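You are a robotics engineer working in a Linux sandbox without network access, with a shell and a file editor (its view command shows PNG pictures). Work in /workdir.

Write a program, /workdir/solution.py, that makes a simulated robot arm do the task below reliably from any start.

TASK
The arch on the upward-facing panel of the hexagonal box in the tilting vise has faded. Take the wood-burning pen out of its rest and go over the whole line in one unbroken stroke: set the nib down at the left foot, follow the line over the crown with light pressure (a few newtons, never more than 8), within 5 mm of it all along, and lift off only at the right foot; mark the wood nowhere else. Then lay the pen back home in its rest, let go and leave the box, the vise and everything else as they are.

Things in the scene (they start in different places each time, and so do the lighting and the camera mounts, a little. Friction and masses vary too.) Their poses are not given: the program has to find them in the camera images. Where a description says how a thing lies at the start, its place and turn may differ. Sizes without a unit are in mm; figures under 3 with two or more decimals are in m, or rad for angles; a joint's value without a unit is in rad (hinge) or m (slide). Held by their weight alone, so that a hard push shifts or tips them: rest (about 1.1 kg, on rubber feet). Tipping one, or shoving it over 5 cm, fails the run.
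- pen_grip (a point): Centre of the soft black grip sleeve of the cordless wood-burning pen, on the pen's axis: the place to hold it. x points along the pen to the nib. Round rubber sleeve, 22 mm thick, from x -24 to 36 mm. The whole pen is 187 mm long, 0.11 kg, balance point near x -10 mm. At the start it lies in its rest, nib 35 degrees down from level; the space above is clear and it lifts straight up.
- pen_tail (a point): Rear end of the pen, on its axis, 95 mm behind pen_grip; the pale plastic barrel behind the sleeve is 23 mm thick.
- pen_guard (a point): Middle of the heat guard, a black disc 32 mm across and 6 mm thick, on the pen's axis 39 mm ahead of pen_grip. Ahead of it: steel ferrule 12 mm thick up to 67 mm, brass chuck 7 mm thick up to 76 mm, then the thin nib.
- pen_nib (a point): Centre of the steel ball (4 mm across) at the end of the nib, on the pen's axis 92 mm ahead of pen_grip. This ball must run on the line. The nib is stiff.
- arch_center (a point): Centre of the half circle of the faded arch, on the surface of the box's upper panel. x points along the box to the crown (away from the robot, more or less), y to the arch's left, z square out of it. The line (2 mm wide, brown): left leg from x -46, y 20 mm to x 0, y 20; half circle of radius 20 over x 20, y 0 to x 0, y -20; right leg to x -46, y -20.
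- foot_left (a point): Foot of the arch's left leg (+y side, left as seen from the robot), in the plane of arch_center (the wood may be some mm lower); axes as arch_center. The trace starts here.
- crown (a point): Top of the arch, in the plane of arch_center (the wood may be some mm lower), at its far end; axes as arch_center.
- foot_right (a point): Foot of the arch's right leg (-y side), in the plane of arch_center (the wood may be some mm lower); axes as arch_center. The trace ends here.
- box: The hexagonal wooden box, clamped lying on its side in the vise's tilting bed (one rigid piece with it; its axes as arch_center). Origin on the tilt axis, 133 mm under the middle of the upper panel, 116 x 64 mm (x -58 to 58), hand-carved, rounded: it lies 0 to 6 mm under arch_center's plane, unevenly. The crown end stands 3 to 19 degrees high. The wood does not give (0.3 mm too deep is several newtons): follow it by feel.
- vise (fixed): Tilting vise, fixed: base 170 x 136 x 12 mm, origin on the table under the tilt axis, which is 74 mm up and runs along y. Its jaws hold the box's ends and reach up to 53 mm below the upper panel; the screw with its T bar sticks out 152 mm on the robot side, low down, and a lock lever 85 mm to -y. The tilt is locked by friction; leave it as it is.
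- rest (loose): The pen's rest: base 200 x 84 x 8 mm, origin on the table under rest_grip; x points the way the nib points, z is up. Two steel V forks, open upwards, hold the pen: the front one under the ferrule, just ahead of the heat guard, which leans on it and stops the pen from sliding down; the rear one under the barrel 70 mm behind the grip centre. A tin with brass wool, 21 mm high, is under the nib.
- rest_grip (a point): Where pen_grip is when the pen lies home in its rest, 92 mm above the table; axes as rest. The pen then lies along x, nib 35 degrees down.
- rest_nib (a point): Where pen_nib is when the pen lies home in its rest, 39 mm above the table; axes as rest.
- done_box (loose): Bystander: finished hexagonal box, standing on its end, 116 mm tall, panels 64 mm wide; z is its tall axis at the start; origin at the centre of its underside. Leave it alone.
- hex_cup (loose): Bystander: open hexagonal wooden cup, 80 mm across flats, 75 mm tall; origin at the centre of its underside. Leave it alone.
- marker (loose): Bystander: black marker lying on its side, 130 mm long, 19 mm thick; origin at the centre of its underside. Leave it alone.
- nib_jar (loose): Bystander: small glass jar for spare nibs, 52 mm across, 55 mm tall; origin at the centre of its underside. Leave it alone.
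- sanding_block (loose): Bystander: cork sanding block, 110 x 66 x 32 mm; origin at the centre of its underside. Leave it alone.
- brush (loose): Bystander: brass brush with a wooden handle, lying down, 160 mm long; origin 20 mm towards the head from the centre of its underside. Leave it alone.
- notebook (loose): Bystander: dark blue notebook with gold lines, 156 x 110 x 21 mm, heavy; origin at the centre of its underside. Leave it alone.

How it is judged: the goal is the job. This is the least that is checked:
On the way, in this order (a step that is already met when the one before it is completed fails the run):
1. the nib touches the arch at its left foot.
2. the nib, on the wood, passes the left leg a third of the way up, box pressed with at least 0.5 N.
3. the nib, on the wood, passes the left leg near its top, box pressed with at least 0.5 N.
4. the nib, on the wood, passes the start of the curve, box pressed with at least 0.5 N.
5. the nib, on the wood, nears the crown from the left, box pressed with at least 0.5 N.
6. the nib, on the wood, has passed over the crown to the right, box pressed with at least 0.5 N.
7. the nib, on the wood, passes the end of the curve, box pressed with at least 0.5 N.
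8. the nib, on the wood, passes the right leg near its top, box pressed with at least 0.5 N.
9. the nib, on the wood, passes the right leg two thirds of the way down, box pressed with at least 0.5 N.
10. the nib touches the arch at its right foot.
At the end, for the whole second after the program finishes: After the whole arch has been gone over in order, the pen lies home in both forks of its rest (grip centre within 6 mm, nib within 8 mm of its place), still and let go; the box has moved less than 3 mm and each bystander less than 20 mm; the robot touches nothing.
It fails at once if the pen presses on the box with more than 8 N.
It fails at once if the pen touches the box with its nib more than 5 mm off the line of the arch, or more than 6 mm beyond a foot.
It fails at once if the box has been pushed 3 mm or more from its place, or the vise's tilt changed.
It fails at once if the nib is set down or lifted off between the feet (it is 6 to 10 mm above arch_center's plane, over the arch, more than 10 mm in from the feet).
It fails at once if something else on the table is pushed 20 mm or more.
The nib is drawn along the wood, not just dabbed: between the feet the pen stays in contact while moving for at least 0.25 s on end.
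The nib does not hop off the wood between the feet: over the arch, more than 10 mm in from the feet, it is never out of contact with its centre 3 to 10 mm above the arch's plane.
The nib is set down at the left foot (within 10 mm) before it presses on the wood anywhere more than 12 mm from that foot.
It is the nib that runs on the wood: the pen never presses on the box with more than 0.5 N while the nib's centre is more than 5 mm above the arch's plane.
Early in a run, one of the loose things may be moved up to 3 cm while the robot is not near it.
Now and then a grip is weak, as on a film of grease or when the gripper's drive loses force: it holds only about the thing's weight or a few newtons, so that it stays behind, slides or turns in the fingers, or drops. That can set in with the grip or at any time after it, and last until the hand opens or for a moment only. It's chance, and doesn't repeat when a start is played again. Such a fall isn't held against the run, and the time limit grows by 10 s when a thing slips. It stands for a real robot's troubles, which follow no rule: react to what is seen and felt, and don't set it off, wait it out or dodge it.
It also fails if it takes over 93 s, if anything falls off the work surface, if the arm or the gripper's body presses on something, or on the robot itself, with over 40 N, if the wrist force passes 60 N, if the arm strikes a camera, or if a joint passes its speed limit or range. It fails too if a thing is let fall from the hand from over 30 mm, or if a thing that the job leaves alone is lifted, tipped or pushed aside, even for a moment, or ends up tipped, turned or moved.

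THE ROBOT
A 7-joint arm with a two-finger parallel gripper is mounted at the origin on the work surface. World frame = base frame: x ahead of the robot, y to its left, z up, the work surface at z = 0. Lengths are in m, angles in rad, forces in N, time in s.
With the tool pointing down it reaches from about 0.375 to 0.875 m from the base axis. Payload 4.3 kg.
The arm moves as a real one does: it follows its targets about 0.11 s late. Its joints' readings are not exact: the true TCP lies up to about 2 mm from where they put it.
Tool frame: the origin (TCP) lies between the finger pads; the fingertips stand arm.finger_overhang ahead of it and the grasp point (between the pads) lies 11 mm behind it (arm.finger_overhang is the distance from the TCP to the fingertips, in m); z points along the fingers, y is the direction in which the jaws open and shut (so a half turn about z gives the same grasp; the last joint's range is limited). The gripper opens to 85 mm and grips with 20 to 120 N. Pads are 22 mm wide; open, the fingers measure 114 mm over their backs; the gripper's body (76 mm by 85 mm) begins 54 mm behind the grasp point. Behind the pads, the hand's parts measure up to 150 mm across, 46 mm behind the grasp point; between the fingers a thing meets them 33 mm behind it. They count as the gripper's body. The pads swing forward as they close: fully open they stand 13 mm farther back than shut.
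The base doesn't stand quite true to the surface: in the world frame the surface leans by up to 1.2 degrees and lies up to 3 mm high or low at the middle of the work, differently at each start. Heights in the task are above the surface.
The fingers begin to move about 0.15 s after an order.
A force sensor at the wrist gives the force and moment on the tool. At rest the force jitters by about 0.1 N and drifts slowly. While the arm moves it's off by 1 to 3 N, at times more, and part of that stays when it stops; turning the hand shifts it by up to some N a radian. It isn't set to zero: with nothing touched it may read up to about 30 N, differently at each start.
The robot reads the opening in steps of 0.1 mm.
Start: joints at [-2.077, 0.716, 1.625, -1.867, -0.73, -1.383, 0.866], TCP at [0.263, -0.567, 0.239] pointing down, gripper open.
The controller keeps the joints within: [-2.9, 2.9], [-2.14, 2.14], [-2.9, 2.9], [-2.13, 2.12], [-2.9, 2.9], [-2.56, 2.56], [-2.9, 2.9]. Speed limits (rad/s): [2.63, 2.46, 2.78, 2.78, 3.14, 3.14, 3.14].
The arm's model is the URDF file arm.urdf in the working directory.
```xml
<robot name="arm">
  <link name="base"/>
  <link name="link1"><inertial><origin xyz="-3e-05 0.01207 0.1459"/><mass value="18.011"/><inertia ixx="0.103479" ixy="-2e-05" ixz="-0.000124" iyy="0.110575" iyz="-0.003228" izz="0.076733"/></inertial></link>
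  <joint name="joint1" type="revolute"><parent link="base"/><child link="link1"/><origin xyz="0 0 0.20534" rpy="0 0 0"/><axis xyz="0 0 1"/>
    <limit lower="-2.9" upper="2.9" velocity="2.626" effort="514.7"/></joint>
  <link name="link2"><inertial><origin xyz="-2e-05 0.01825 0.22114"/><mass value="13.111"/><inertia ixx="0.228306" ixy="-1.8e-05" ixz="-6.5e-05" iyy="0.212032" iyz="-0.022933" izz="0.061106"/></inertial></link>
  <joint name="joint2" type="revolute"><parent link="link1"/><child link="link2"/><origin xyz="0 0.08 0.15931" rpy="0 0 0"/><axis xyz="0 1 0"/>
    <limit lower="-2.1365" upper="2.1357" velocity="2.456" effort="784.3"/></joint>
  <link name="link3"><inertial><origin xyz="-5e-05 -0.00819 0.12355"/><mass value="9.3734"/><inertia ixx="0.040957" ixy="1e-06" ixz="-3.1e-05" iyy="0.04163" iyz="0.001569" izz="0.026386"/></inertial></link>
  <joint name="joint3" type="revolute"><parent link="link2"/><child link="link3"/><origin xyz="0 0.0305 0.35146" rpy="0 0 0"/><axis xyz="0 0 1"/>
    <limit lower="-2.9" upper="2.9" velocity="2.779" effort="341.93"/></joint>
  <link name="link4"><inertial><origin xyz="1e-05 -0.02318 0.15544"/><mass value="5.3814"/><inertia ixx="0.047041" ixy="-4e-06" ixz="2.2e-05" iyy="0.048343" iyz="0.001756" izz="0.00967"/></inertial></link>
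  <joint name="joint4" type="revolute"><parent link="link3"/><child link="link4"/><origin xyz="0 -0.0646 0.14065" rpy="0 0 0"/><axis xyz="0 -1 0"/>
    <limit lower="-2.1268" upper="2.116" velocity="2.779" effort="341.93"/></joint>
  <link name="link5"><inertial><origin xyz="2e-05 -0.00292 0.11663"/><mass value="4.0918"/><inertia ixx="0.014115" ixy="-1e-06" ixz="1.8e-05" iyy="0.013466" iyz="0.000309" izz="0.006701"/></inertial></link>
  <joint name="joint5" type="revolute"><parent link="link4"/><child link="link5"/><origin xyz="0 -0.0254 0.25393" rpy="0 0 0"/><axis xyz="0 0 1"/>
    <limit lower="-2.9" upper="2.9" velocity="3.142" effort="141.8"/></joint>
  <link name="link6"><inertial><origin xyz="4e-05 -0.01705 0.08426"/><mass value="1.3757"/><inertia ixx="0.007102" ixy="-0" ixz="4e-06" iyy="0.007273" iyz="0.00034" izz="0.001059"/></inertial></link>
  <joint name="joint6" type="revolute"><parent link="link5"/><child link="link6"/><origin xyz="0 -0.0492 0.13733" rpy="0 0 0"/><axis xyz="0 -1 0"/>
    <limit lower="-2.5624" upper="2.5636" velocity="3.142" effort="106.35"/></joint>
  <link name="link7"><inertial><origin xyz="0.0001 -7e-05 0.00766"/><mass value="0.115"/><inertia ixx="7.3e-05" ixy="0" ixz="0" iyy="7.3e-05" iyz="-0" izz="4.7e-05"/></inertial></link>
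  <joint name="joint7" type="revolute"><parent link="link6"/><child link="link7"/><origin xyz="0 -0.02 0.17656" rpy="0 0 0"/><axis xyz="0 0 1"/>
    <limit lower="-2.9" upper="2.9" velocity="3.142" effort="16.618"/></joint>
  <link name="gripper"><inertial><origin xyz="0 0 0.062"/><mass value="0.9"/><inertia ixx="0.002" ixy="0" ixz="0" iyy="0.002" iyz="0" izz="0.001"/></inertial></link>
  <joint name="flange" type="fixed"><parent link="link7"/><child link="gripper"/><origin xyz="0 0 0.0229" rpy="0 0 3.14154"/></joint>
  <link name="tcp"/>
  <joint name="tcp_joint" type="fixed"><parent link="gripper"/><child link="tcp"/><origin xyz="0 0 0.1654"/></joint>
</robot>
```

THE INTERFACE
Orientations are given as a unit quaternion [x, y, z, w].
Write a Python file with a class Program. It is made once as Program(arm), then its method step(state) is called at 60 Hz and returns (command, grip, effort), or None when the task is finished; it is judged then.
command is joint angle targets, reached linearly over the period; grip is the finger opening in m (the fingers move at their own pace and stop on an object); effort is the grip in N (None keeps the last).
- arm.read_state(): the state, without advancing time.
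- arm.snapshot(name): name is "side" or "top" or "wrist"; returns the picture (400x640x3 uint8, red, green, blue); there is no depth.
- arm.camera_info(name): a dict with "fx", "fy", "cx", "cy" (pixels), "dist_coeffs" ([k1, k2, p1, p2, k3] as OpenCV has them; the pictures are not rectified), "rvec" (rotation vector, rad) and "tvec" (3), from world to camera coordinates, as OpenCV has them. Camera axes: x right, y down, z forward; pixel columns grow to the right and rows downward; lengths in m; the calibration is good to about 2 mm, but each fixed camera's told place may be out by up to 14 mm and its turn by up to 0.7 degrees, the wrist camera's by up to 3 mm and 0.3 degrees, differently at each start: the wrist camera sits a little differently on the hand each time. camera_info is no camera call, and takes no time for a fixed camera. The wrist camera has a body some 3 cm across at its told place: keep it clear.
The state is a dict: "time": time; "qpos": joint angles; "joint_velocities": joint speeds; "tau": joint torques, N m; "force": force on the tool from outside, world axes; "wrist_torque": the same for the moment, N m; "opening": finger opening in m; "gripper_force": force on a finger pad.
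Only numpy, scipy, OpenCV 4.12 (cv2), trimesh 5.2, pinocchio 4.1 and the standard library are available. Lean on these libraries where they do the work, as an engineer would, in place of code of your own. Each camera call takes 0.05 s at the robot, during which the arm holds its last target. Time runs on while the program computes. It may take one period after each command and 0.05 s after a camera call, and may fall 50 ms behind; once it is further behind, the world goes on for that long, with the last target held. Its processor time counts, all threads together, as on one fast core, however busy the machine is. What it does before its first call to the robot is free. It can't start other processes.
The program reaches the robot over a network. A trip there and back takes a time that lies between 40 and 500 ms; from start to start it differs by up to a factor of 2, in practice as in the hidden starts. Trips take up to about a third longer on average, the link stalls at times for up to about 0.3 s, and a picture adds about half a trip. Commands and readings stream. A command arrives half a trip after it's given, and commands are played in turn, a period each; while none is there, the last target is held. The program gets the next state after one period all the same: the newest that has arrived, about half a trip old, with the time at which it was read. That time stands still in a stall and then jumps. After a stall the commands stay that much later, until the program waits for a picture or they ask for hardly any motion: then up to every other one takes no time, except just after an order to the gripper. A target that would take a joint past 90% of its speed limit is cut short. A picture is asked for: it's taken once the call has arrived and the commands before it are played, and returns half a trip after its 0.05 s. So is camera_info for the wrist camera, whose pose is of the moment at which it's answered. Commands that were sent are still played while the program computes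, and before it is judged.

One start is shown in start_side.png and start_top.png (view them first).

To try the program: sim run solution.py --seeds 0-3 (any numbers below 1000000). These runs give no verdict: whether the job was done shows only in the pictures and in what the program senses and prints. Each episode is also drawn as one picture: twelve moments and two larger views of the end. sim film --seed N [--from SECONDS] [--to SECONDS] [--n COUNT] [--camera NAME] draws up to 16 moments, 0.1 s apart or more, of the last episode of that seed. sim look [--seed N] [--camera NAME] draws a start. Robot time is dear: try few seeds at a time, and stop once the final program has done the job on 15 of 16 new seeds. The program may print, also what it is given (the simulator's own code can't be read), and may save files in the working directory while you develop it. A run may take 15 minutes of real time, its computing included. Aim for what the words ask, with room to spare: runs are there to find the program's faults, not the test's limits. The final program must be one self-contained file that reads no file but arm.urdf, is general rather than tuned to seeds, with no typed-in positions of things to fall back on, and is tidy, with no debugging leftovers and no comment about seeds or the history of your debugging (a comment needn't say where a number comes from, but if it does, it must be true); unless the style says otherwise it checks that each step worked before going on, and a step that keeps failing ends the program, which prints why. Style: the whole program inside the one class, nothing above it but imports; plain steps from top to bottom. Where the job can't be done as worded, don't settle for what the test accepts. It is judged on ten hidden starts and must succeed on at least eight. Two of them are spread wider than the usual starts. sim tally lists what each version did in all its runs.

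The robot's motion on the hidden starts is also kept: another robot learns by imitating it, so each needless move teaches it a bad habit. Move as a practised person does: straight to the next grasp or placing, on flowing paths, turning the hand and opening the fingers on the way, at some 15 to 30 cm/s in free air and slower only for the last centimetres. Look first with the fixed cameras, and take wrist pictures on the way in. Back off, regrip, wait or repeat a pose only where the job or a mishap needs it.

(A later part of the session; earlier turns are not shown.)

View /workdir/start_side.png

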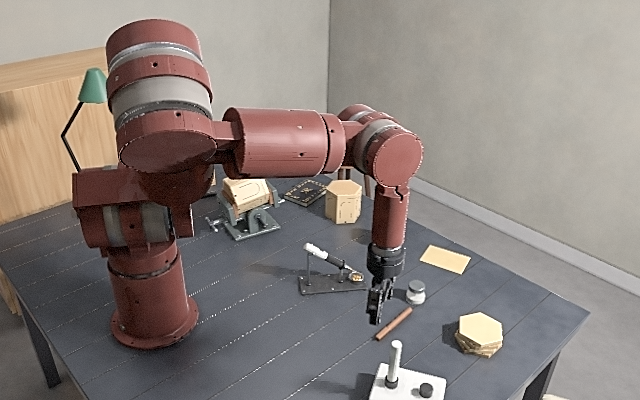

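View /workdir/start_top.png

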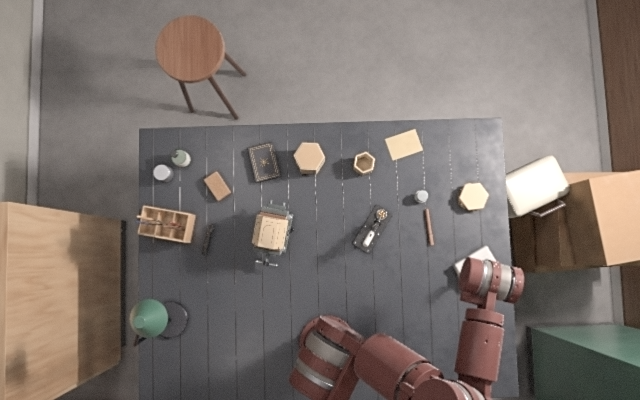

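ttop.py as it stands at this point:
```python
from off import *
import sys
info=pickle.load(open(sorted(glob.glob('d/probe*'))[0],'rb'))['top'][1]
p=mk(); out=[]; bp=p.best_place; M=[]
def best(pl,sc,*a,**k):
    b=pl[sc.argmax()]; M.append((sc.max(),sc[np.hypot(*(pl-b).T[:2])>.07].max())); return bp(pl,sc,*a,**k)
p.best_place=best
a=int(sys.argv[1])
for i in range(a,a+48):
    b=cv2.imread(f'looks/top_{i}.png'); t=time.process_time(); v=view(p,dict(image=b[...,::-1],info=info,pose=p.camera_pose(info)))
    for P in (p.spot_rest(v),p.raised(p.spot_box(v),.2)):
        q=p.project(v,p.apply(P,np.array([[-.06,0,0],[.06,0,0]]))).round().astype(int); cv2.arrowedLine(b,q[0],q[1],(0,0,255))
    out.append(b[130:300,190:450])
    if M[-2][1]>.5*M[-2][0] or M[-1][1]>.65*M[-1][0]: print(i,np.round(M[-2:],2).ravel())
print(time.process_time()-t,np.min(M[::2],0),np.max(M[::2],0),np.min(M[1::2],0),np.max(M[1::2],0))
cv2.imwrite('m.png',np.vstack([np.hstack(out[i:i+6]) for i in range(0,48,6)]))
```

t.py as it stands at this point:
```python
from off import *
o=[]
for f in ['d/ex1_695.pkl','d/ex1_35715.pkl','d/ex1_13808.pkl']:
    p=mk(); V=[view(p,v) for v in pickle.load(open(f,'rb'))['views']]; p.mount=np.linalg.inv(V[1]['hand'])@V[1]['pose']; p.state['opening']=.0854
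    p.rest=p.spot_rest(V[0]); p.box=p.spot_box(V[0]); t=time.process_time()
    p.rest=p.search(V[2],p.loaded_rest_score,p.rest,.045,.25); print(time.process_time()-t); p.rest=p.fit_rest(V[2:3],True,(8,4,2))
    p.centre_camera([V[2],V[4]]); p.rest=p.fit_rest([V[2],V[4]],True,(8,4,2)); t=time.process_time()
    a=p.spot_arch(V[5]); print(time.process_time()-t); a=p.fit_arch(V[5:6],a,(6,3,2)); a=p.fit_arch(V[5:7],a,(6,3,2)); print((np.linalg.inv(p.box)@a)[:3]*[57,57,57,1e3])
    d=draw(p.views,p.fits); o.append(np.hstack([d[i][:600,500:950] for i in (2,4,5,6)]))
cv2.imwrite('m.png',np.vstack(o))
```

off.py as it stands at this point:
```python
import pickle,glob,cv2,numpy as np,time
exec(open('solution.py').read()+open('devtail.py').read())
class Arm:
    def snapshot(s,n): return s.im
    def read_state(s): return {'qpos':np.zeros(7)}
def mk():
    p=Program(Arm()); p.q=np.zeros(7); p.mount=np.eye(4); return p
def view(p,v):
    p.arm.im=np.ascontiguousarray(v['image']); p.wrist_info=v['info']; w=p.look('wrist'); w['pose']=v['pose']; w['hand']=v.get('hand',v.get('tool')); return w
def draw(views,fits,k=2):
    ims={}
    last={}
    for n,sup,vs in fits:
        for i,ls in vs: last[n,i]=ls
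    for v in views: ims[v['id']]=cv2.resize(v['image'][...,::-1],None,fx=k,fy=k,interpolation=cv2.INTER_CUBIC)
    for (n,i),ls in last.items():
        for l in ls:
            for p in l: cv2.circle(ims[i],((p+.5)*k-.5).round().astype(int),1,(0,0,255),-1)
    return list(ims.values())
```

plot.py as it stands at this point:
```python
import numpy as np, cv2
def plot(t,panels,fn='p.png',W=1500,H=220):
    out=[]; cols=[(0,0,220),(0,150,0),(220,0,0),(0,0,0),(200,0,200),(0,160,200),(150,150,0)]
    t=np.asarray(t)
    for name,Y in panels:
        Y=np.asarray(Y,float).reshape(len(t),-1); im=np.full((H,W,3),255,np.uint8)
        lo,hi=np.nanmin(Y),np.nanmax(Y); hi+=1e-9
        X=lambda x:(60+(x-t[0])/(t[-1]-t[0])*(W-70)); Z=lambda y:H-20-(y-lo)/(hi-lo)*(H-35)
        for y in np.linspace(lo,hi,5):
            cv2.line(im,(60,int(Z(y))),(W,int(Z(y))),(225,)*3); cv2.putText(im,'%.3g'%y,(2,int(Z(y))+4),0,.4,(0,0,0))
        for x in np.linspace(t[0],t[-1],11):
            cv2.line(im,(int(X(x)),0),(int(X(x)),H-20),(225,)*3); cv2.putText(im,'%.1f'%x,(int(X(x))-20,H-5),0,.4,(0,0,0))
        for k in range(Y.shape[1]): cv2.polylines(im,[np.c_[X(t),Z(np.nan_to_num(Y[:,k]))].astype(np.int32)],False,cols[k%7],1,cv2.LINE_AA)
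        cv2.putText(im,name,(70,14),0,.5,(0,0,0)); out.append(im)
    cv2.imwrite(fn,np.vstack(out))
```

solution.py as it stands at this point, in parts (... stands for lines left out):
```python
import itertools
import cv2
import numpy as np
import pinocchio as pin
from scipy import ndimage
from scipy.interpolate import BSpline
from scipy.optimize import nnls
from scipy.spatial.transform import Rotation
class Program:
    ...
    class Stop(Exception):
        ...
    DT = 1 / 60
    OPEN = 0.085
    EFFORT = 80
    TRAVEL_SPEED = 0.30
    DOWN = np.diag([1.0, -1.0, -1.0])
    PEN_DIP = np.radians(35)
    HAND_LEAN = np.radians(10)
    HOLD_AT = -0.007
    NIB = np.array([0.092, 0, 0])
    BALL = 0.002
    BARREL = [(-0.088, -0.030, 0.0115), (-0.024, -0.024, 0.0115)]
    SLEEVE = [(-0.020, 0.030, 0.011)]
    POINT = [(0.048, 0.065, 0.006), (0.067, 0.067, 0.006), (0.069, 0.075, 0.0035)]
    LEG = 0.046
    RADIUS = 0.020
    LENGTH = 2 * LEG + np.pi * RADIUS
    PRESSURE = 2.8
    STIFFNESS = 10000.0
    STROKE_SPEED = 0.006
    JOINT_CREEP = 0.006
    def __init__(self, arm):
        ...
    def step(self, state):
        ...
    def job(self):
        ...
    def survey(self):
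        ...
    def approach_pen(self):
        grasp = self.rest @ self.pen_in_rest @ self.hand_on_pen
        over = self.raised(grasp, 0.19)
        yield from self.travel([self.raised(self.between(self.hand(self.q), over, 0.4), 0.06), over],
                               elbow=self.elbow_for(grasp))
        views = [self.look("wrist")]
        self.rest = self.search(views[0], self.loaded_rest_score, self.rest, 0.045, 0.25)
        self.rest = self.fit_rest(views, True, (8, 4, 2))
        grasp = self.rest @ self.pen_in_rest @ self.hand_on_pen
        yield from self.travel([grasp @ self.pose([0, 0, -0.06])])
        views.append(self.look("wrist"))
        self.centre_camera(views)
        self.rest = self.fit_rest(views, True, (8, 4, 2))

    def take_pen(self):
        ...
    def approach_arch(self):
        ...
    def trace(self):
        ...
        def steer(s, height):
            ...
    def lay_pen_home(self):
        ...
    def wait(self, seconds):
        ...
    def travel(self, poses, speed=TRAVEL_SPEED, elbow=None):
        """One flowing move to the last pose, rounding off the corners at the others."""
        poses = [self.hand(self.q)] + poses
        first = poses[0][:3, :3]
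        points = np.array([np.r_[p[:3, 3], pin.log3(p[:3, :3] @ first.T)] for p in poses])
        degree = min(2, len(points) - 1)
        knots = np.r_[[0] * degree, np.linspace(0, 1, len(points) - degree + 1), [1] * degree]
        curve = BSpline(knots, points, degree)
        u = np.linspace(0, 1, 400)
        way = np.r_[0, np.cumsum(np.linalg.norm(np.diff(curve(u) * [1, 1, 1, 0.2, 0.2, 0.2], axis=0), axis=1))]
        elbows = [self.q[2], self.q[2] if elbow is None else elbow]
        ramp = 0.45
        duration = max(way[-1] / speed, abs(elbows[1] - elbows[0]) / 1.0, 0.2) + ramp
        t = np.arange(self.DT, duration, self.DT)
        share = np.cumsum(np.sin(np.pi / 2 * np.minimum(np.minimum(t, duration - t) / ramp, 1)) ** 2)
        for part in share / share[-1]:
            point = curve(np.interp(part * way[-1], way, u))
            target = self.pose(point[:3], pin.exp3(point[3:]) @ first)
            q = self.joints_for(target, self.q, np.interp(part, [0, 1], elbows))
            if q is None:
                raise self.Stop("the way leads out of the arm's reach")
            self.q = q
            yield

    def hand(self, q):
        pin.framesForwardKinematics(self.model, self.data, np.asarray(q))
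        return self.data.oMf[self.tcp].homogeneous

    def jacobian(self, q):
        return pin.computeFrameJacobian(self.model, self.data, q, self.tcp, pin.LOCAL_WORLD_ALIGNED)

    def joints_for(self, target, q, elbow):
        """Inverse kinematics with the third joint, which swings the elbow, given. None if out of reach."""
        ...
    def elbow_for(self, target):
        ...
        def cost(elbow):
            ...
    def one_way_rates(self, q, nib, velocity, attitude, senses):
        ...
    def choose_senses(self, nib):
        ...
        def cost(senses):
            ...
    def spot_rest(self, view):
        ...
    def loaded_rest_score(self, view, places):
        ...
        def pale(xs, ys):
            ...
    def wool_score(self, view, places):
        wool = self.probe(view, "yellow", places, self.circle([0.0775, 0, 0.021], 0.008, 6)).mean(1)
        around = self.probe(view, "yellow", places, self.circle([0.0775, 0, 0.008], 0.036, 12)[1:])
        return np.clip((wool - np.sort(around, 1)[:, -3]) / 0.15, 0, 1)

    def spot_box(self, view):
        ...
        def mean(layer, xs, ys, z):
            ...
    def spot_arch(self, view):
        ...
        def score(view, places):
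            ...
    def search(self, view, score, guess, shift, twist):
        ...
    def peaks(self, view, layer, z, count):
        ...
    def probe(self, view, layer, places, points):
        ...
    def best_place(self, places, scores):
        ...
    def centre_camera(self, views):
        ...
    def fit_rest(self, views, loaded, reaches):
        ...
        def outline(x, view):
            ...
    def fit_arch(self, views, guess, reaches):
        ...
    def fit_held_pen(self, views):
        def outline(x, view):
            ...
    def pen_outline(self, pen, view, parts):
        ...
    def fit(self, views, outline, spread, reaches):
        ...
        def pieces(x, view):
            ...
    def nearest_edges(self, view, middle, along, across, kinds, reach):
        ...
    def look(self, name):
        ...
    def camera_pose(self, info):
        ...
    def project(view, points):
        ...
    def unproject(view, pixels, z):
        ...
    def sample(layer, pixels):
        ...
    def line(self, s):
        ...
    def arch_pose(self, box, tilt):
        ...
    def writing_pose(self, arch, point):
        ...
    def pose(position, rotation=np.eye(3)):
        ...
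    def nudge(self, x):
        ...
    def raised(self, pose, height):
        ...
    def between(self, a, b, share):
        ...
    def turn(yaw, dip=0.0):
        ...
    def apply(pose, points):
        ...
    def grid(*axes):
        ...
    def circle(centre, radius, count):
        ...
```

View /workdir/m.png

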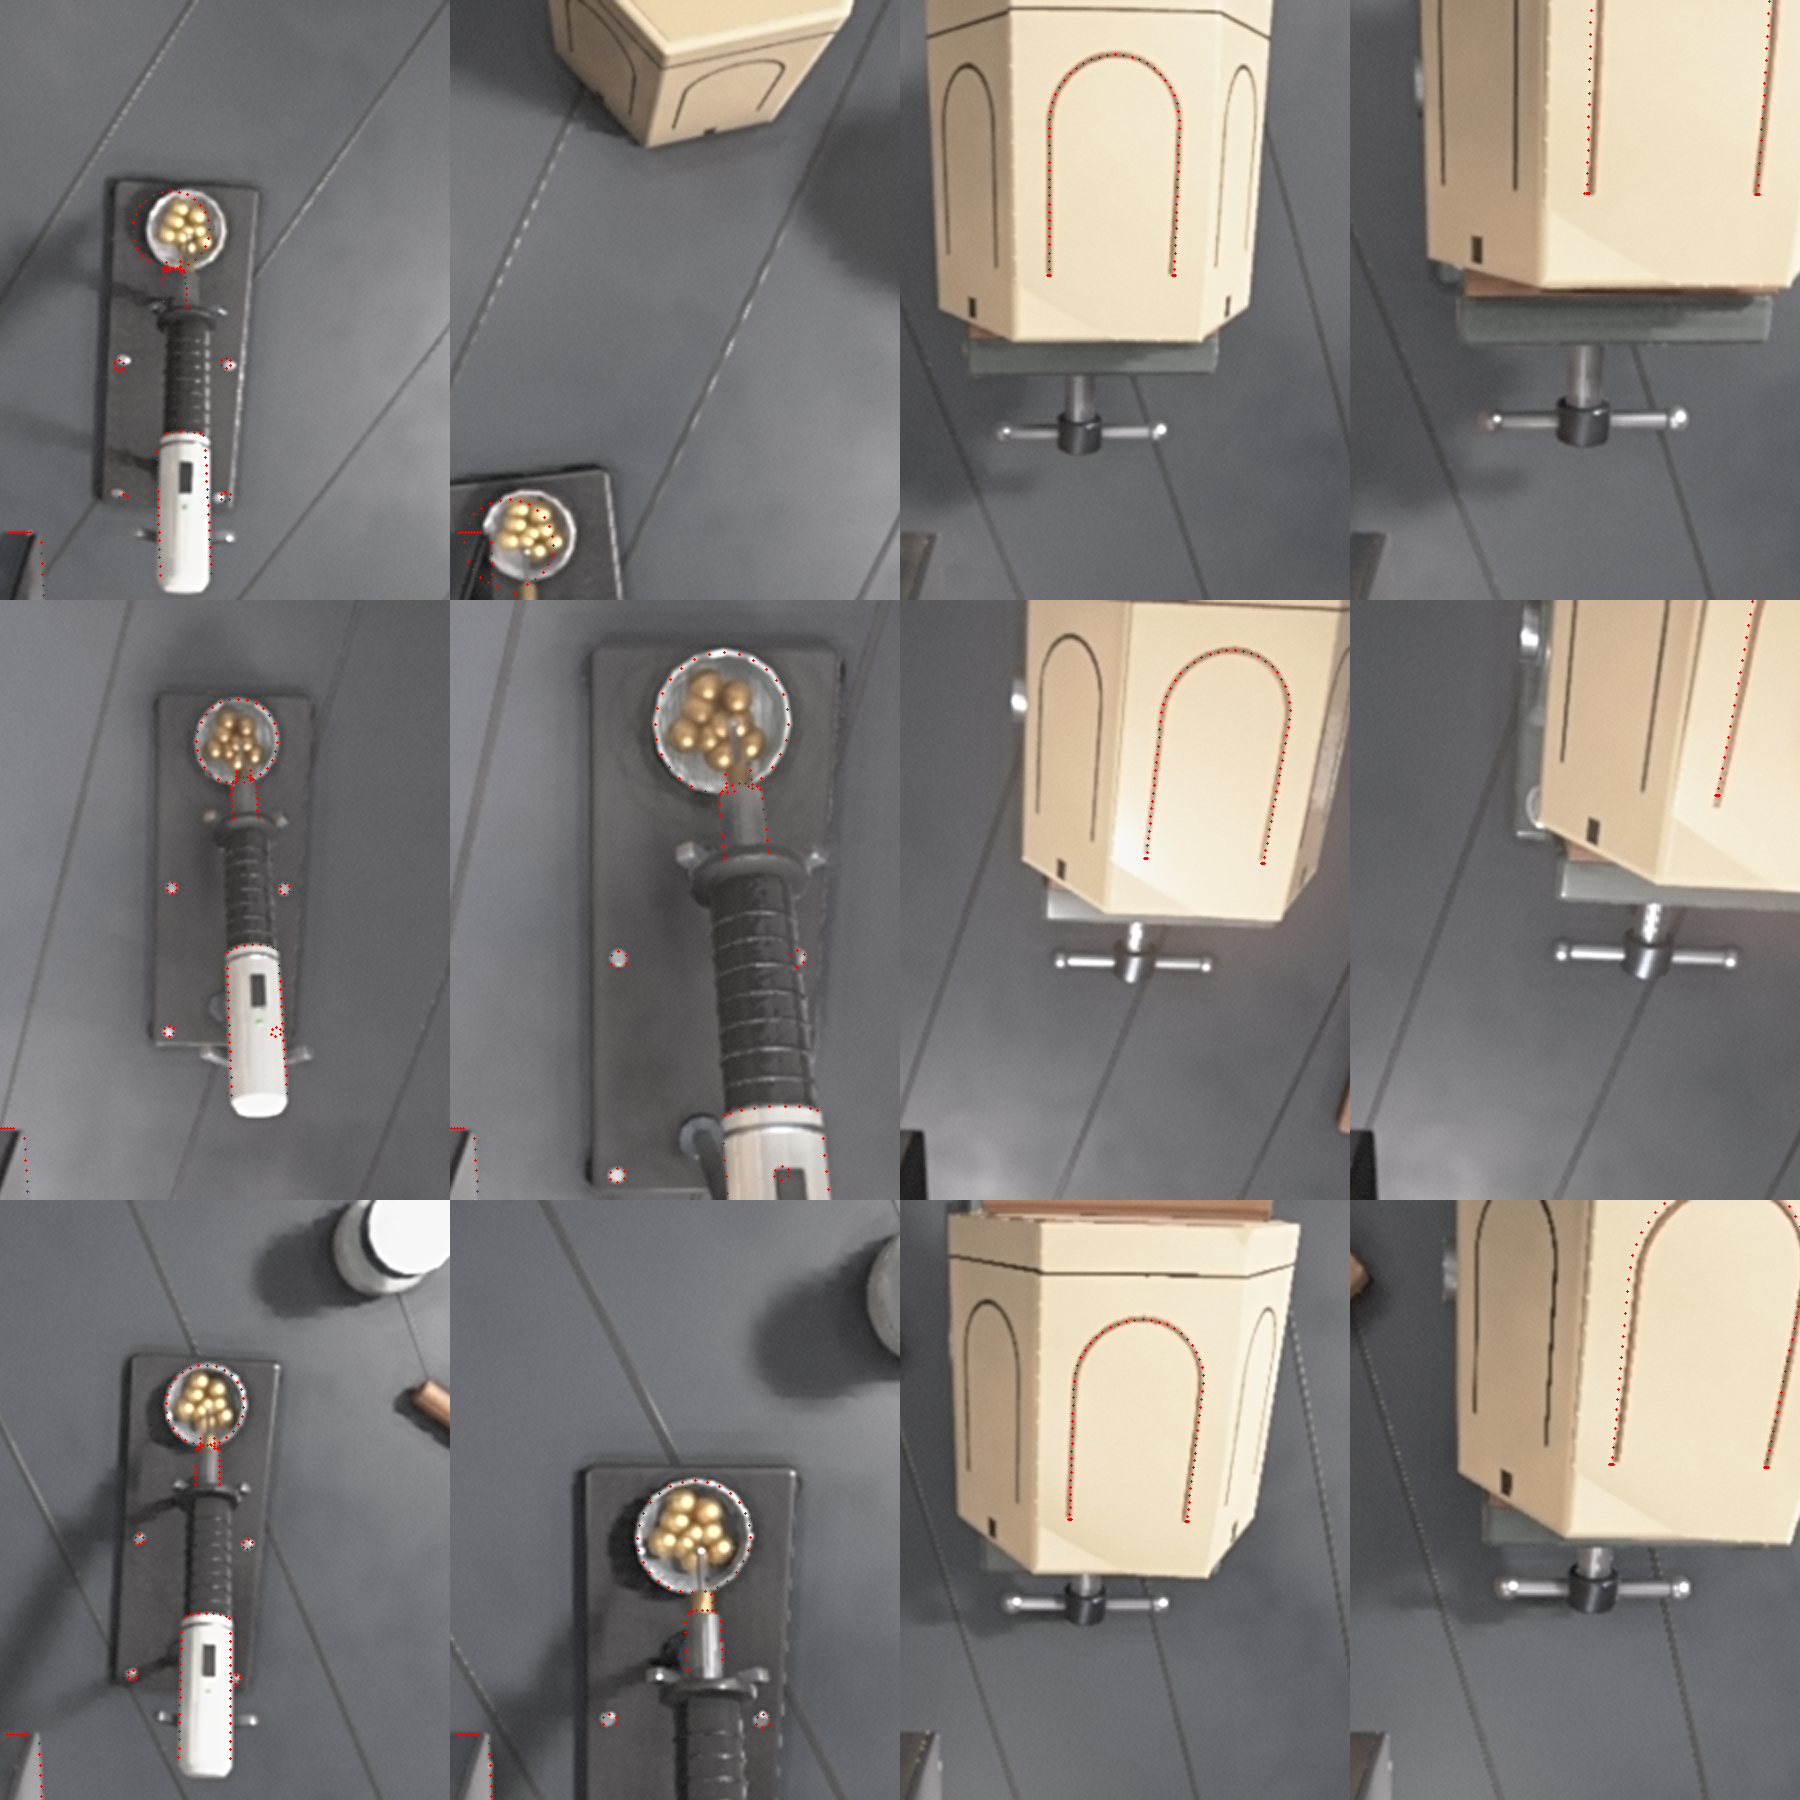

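```bash
cd /workdir; python - <<'E'
s=open('solution.py').read()
s=s.replace("self.circle([0.0775, 0, 0.021], 0.008, 6)).mean(1)","self.circle([0.0775, 0, 0.021], 0.011, 8)[1:]).mean(1)")
s=s.replace("np.clip((wool - np.sort(around, 1)[:, -3]) / 0.15, 0, 1)","np.maximum(wool - np.sort(around, 1)[:, -3], 0) / 0.15")
s=s.replace('''            self.q = q
            yield

    def hand''','''            self.q = q
            yield
        yield from self.settle()

    def settle(self):
        """Lets the arm catch up with its targets."""
        for _ in range(60):
            if np.abs(self.state["qpos"] - self.q).max() < 0.004 and np.abs(self.state["joint_velocities"]).max() < 0.03:
                return
            yield

    def hand''')
s=s.replace("self.fit_rest(views, True, (8, 4, 2))","self.fit_rest(views, True, (8, 8, 4, 2))")
s='\n'.join(l for l in s.split('\n') if 'self.dbg' not in l)
open('solution.py','w').write(s)
E
python ttop.py 0; sed -i 's/(8,4,2)/(8,8,4,2)/g' t.py; python t.py | grep rest
cat > go.sh <<'E'
cat solution.py devtail.py > dev.py; [ -n "$2" ] && echo "$2" >> dev.py; sim run dev.py --seeds $1 | tee last.txt
python - <<'P'
import re,os
for s,f in re.findall(r'seed (\d+): (?:(?!\nseed).)*?(d/run_\d+.pkl)',open('last.txt').read(),re.S): os.replace(f,f'd/s{s}.pkl')
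P
E
cat > show.py <<'E'
from off import *
from plot import plot
import sys
d=pickle.load(open(f'd/s{sys.argv[1]}.pkl','rb'))
ims=[i[:,400:1100] for i in draw(d['views'],d['fits'])[1:]]
while len(ims)%3: ims.append(0*ims[0])
cv2.imwrite('m.png',np.vstack([np.hstack(ims[i:i+3]) for i in range(0,len(ims),3)]))
L=d['log']; last=None
for l in L:
    if l['tag']!=last and 'settle' not in l['tag']: print('%.1f'%l['time'],l['tag'],end='; ')
    last=l['tag']
g=lambda k:np.array([l[k] for l in L]); p=mk(); H=np.array([p.hand(q)[:3,3] for q in g('qpos')])
plot(g('time'),[('F',g('force')-g('force')[0]),('open',g('opening')*1e3),('gf',g('gripper_force')),('pos',H),('qd',g('joint_velocities'))],'p2.png')
L=[l for l in L if 'felt' in l['loc']]
if len(sys.argv)>2: L=[l for l in L if float(sys.argv[2])<l['time']<float(sys.argv[3])]
if L:
    h=lambda k:np.array([l['loc'][k] for l in L])
    plot(g('time'),[('F',h('force')),('z cmd, at, felt',np.c_[h('height'),h('at')[:,2],h('felt')]*1e3),('slope',h('slope')),('s lag mm',(h('s')-h('here'))*1e3),('qd',np.gradient(g('qpos'),axis=0)*60),('gf',g('gripper_force'))])
E
bash go.sh 0; python show.py 0
```

View /workdir/m.png

View /workdir/p.png

View /workdir/p2.png

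```text
47 [0.05 0.04 1.58 0.69]
0.1369237469999991 [0.05 0.01] [0.68 0.14] [1.14 0.58] [1.59 0.79]
0.0 fit_rest [ -3.7    2.68  -0.71   2.64   0.07 -62.87] 0.80 0.039
0.0 fit_rest [ 0.22  1.39 -3.11  0.78  1.3   0.71] 0.76 0.071
0.0 fit_rest [-1.84 -1.41 -0.1   1.77  1.98 -5.89] 0.86 0.025
0.0 fit_rest [ 0.43 -1.19  2.22  3.69  3.22 -4.5 ] 0.82 0.044
0.0 fit_rest [ -1.8    1.7   -4.42   2.05  -1.68 -14.84] 0.86 0.027
0.0 fit_rest [-0.2   1.39 -1.84  4.11 -3.88 -3.34] 0.83 0.054
seed 0: ran (25.54 s, 0.14 s of it while the program computed)
  peaks (forces smoothed over 0.04 s; joint_speed as a share of its limit): {'wrist_N': 6.64, 'joint_speed': 0.49}
  printed:
    3.2 fit_rest [ -2.58   2.87   0.81   2.66  -0.33 -66.24] 0.82 0.020
    4.5 centre_camera [ 0.73 -0.18  3.4 ] 0.75 0.012
    4.5 fit_rest [-0.27  0.83  2.65  4.32 -5.06 -3.01] 0.79 0.032
    9.2 fit_arch [ 0.7  -1.25 11.76  0.22 58.19  7.  ] 1.00 0.004
    9.2 fit_held_pen [-0.54 -1.39 -0.17 -0.   -5.14  4.91] 0.66 0.020
    10.7 fit_arch [-0.06 -0.03  0.26 -0.71 14.27  2.16] 1.00 0.008
    10.7 fit_held_pen [ -0.08  -0.2   -0.81  -0.   -10.58   1.71] 0.61 0.028
    Stopped: no wood
    d/run_695.pkl
seed 0 drawn, picture: /workdir/pics/film_6_0.png
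1 run
0.0 approach_pen/travel; 3.2 approach_pen/travel; 4.5 take_pen/travel; 5.7 take_pen/wait; 6.5 approach_arch/travel; 9.2 approach_arch/travel; 10.7 trace; 24.1 ;
```

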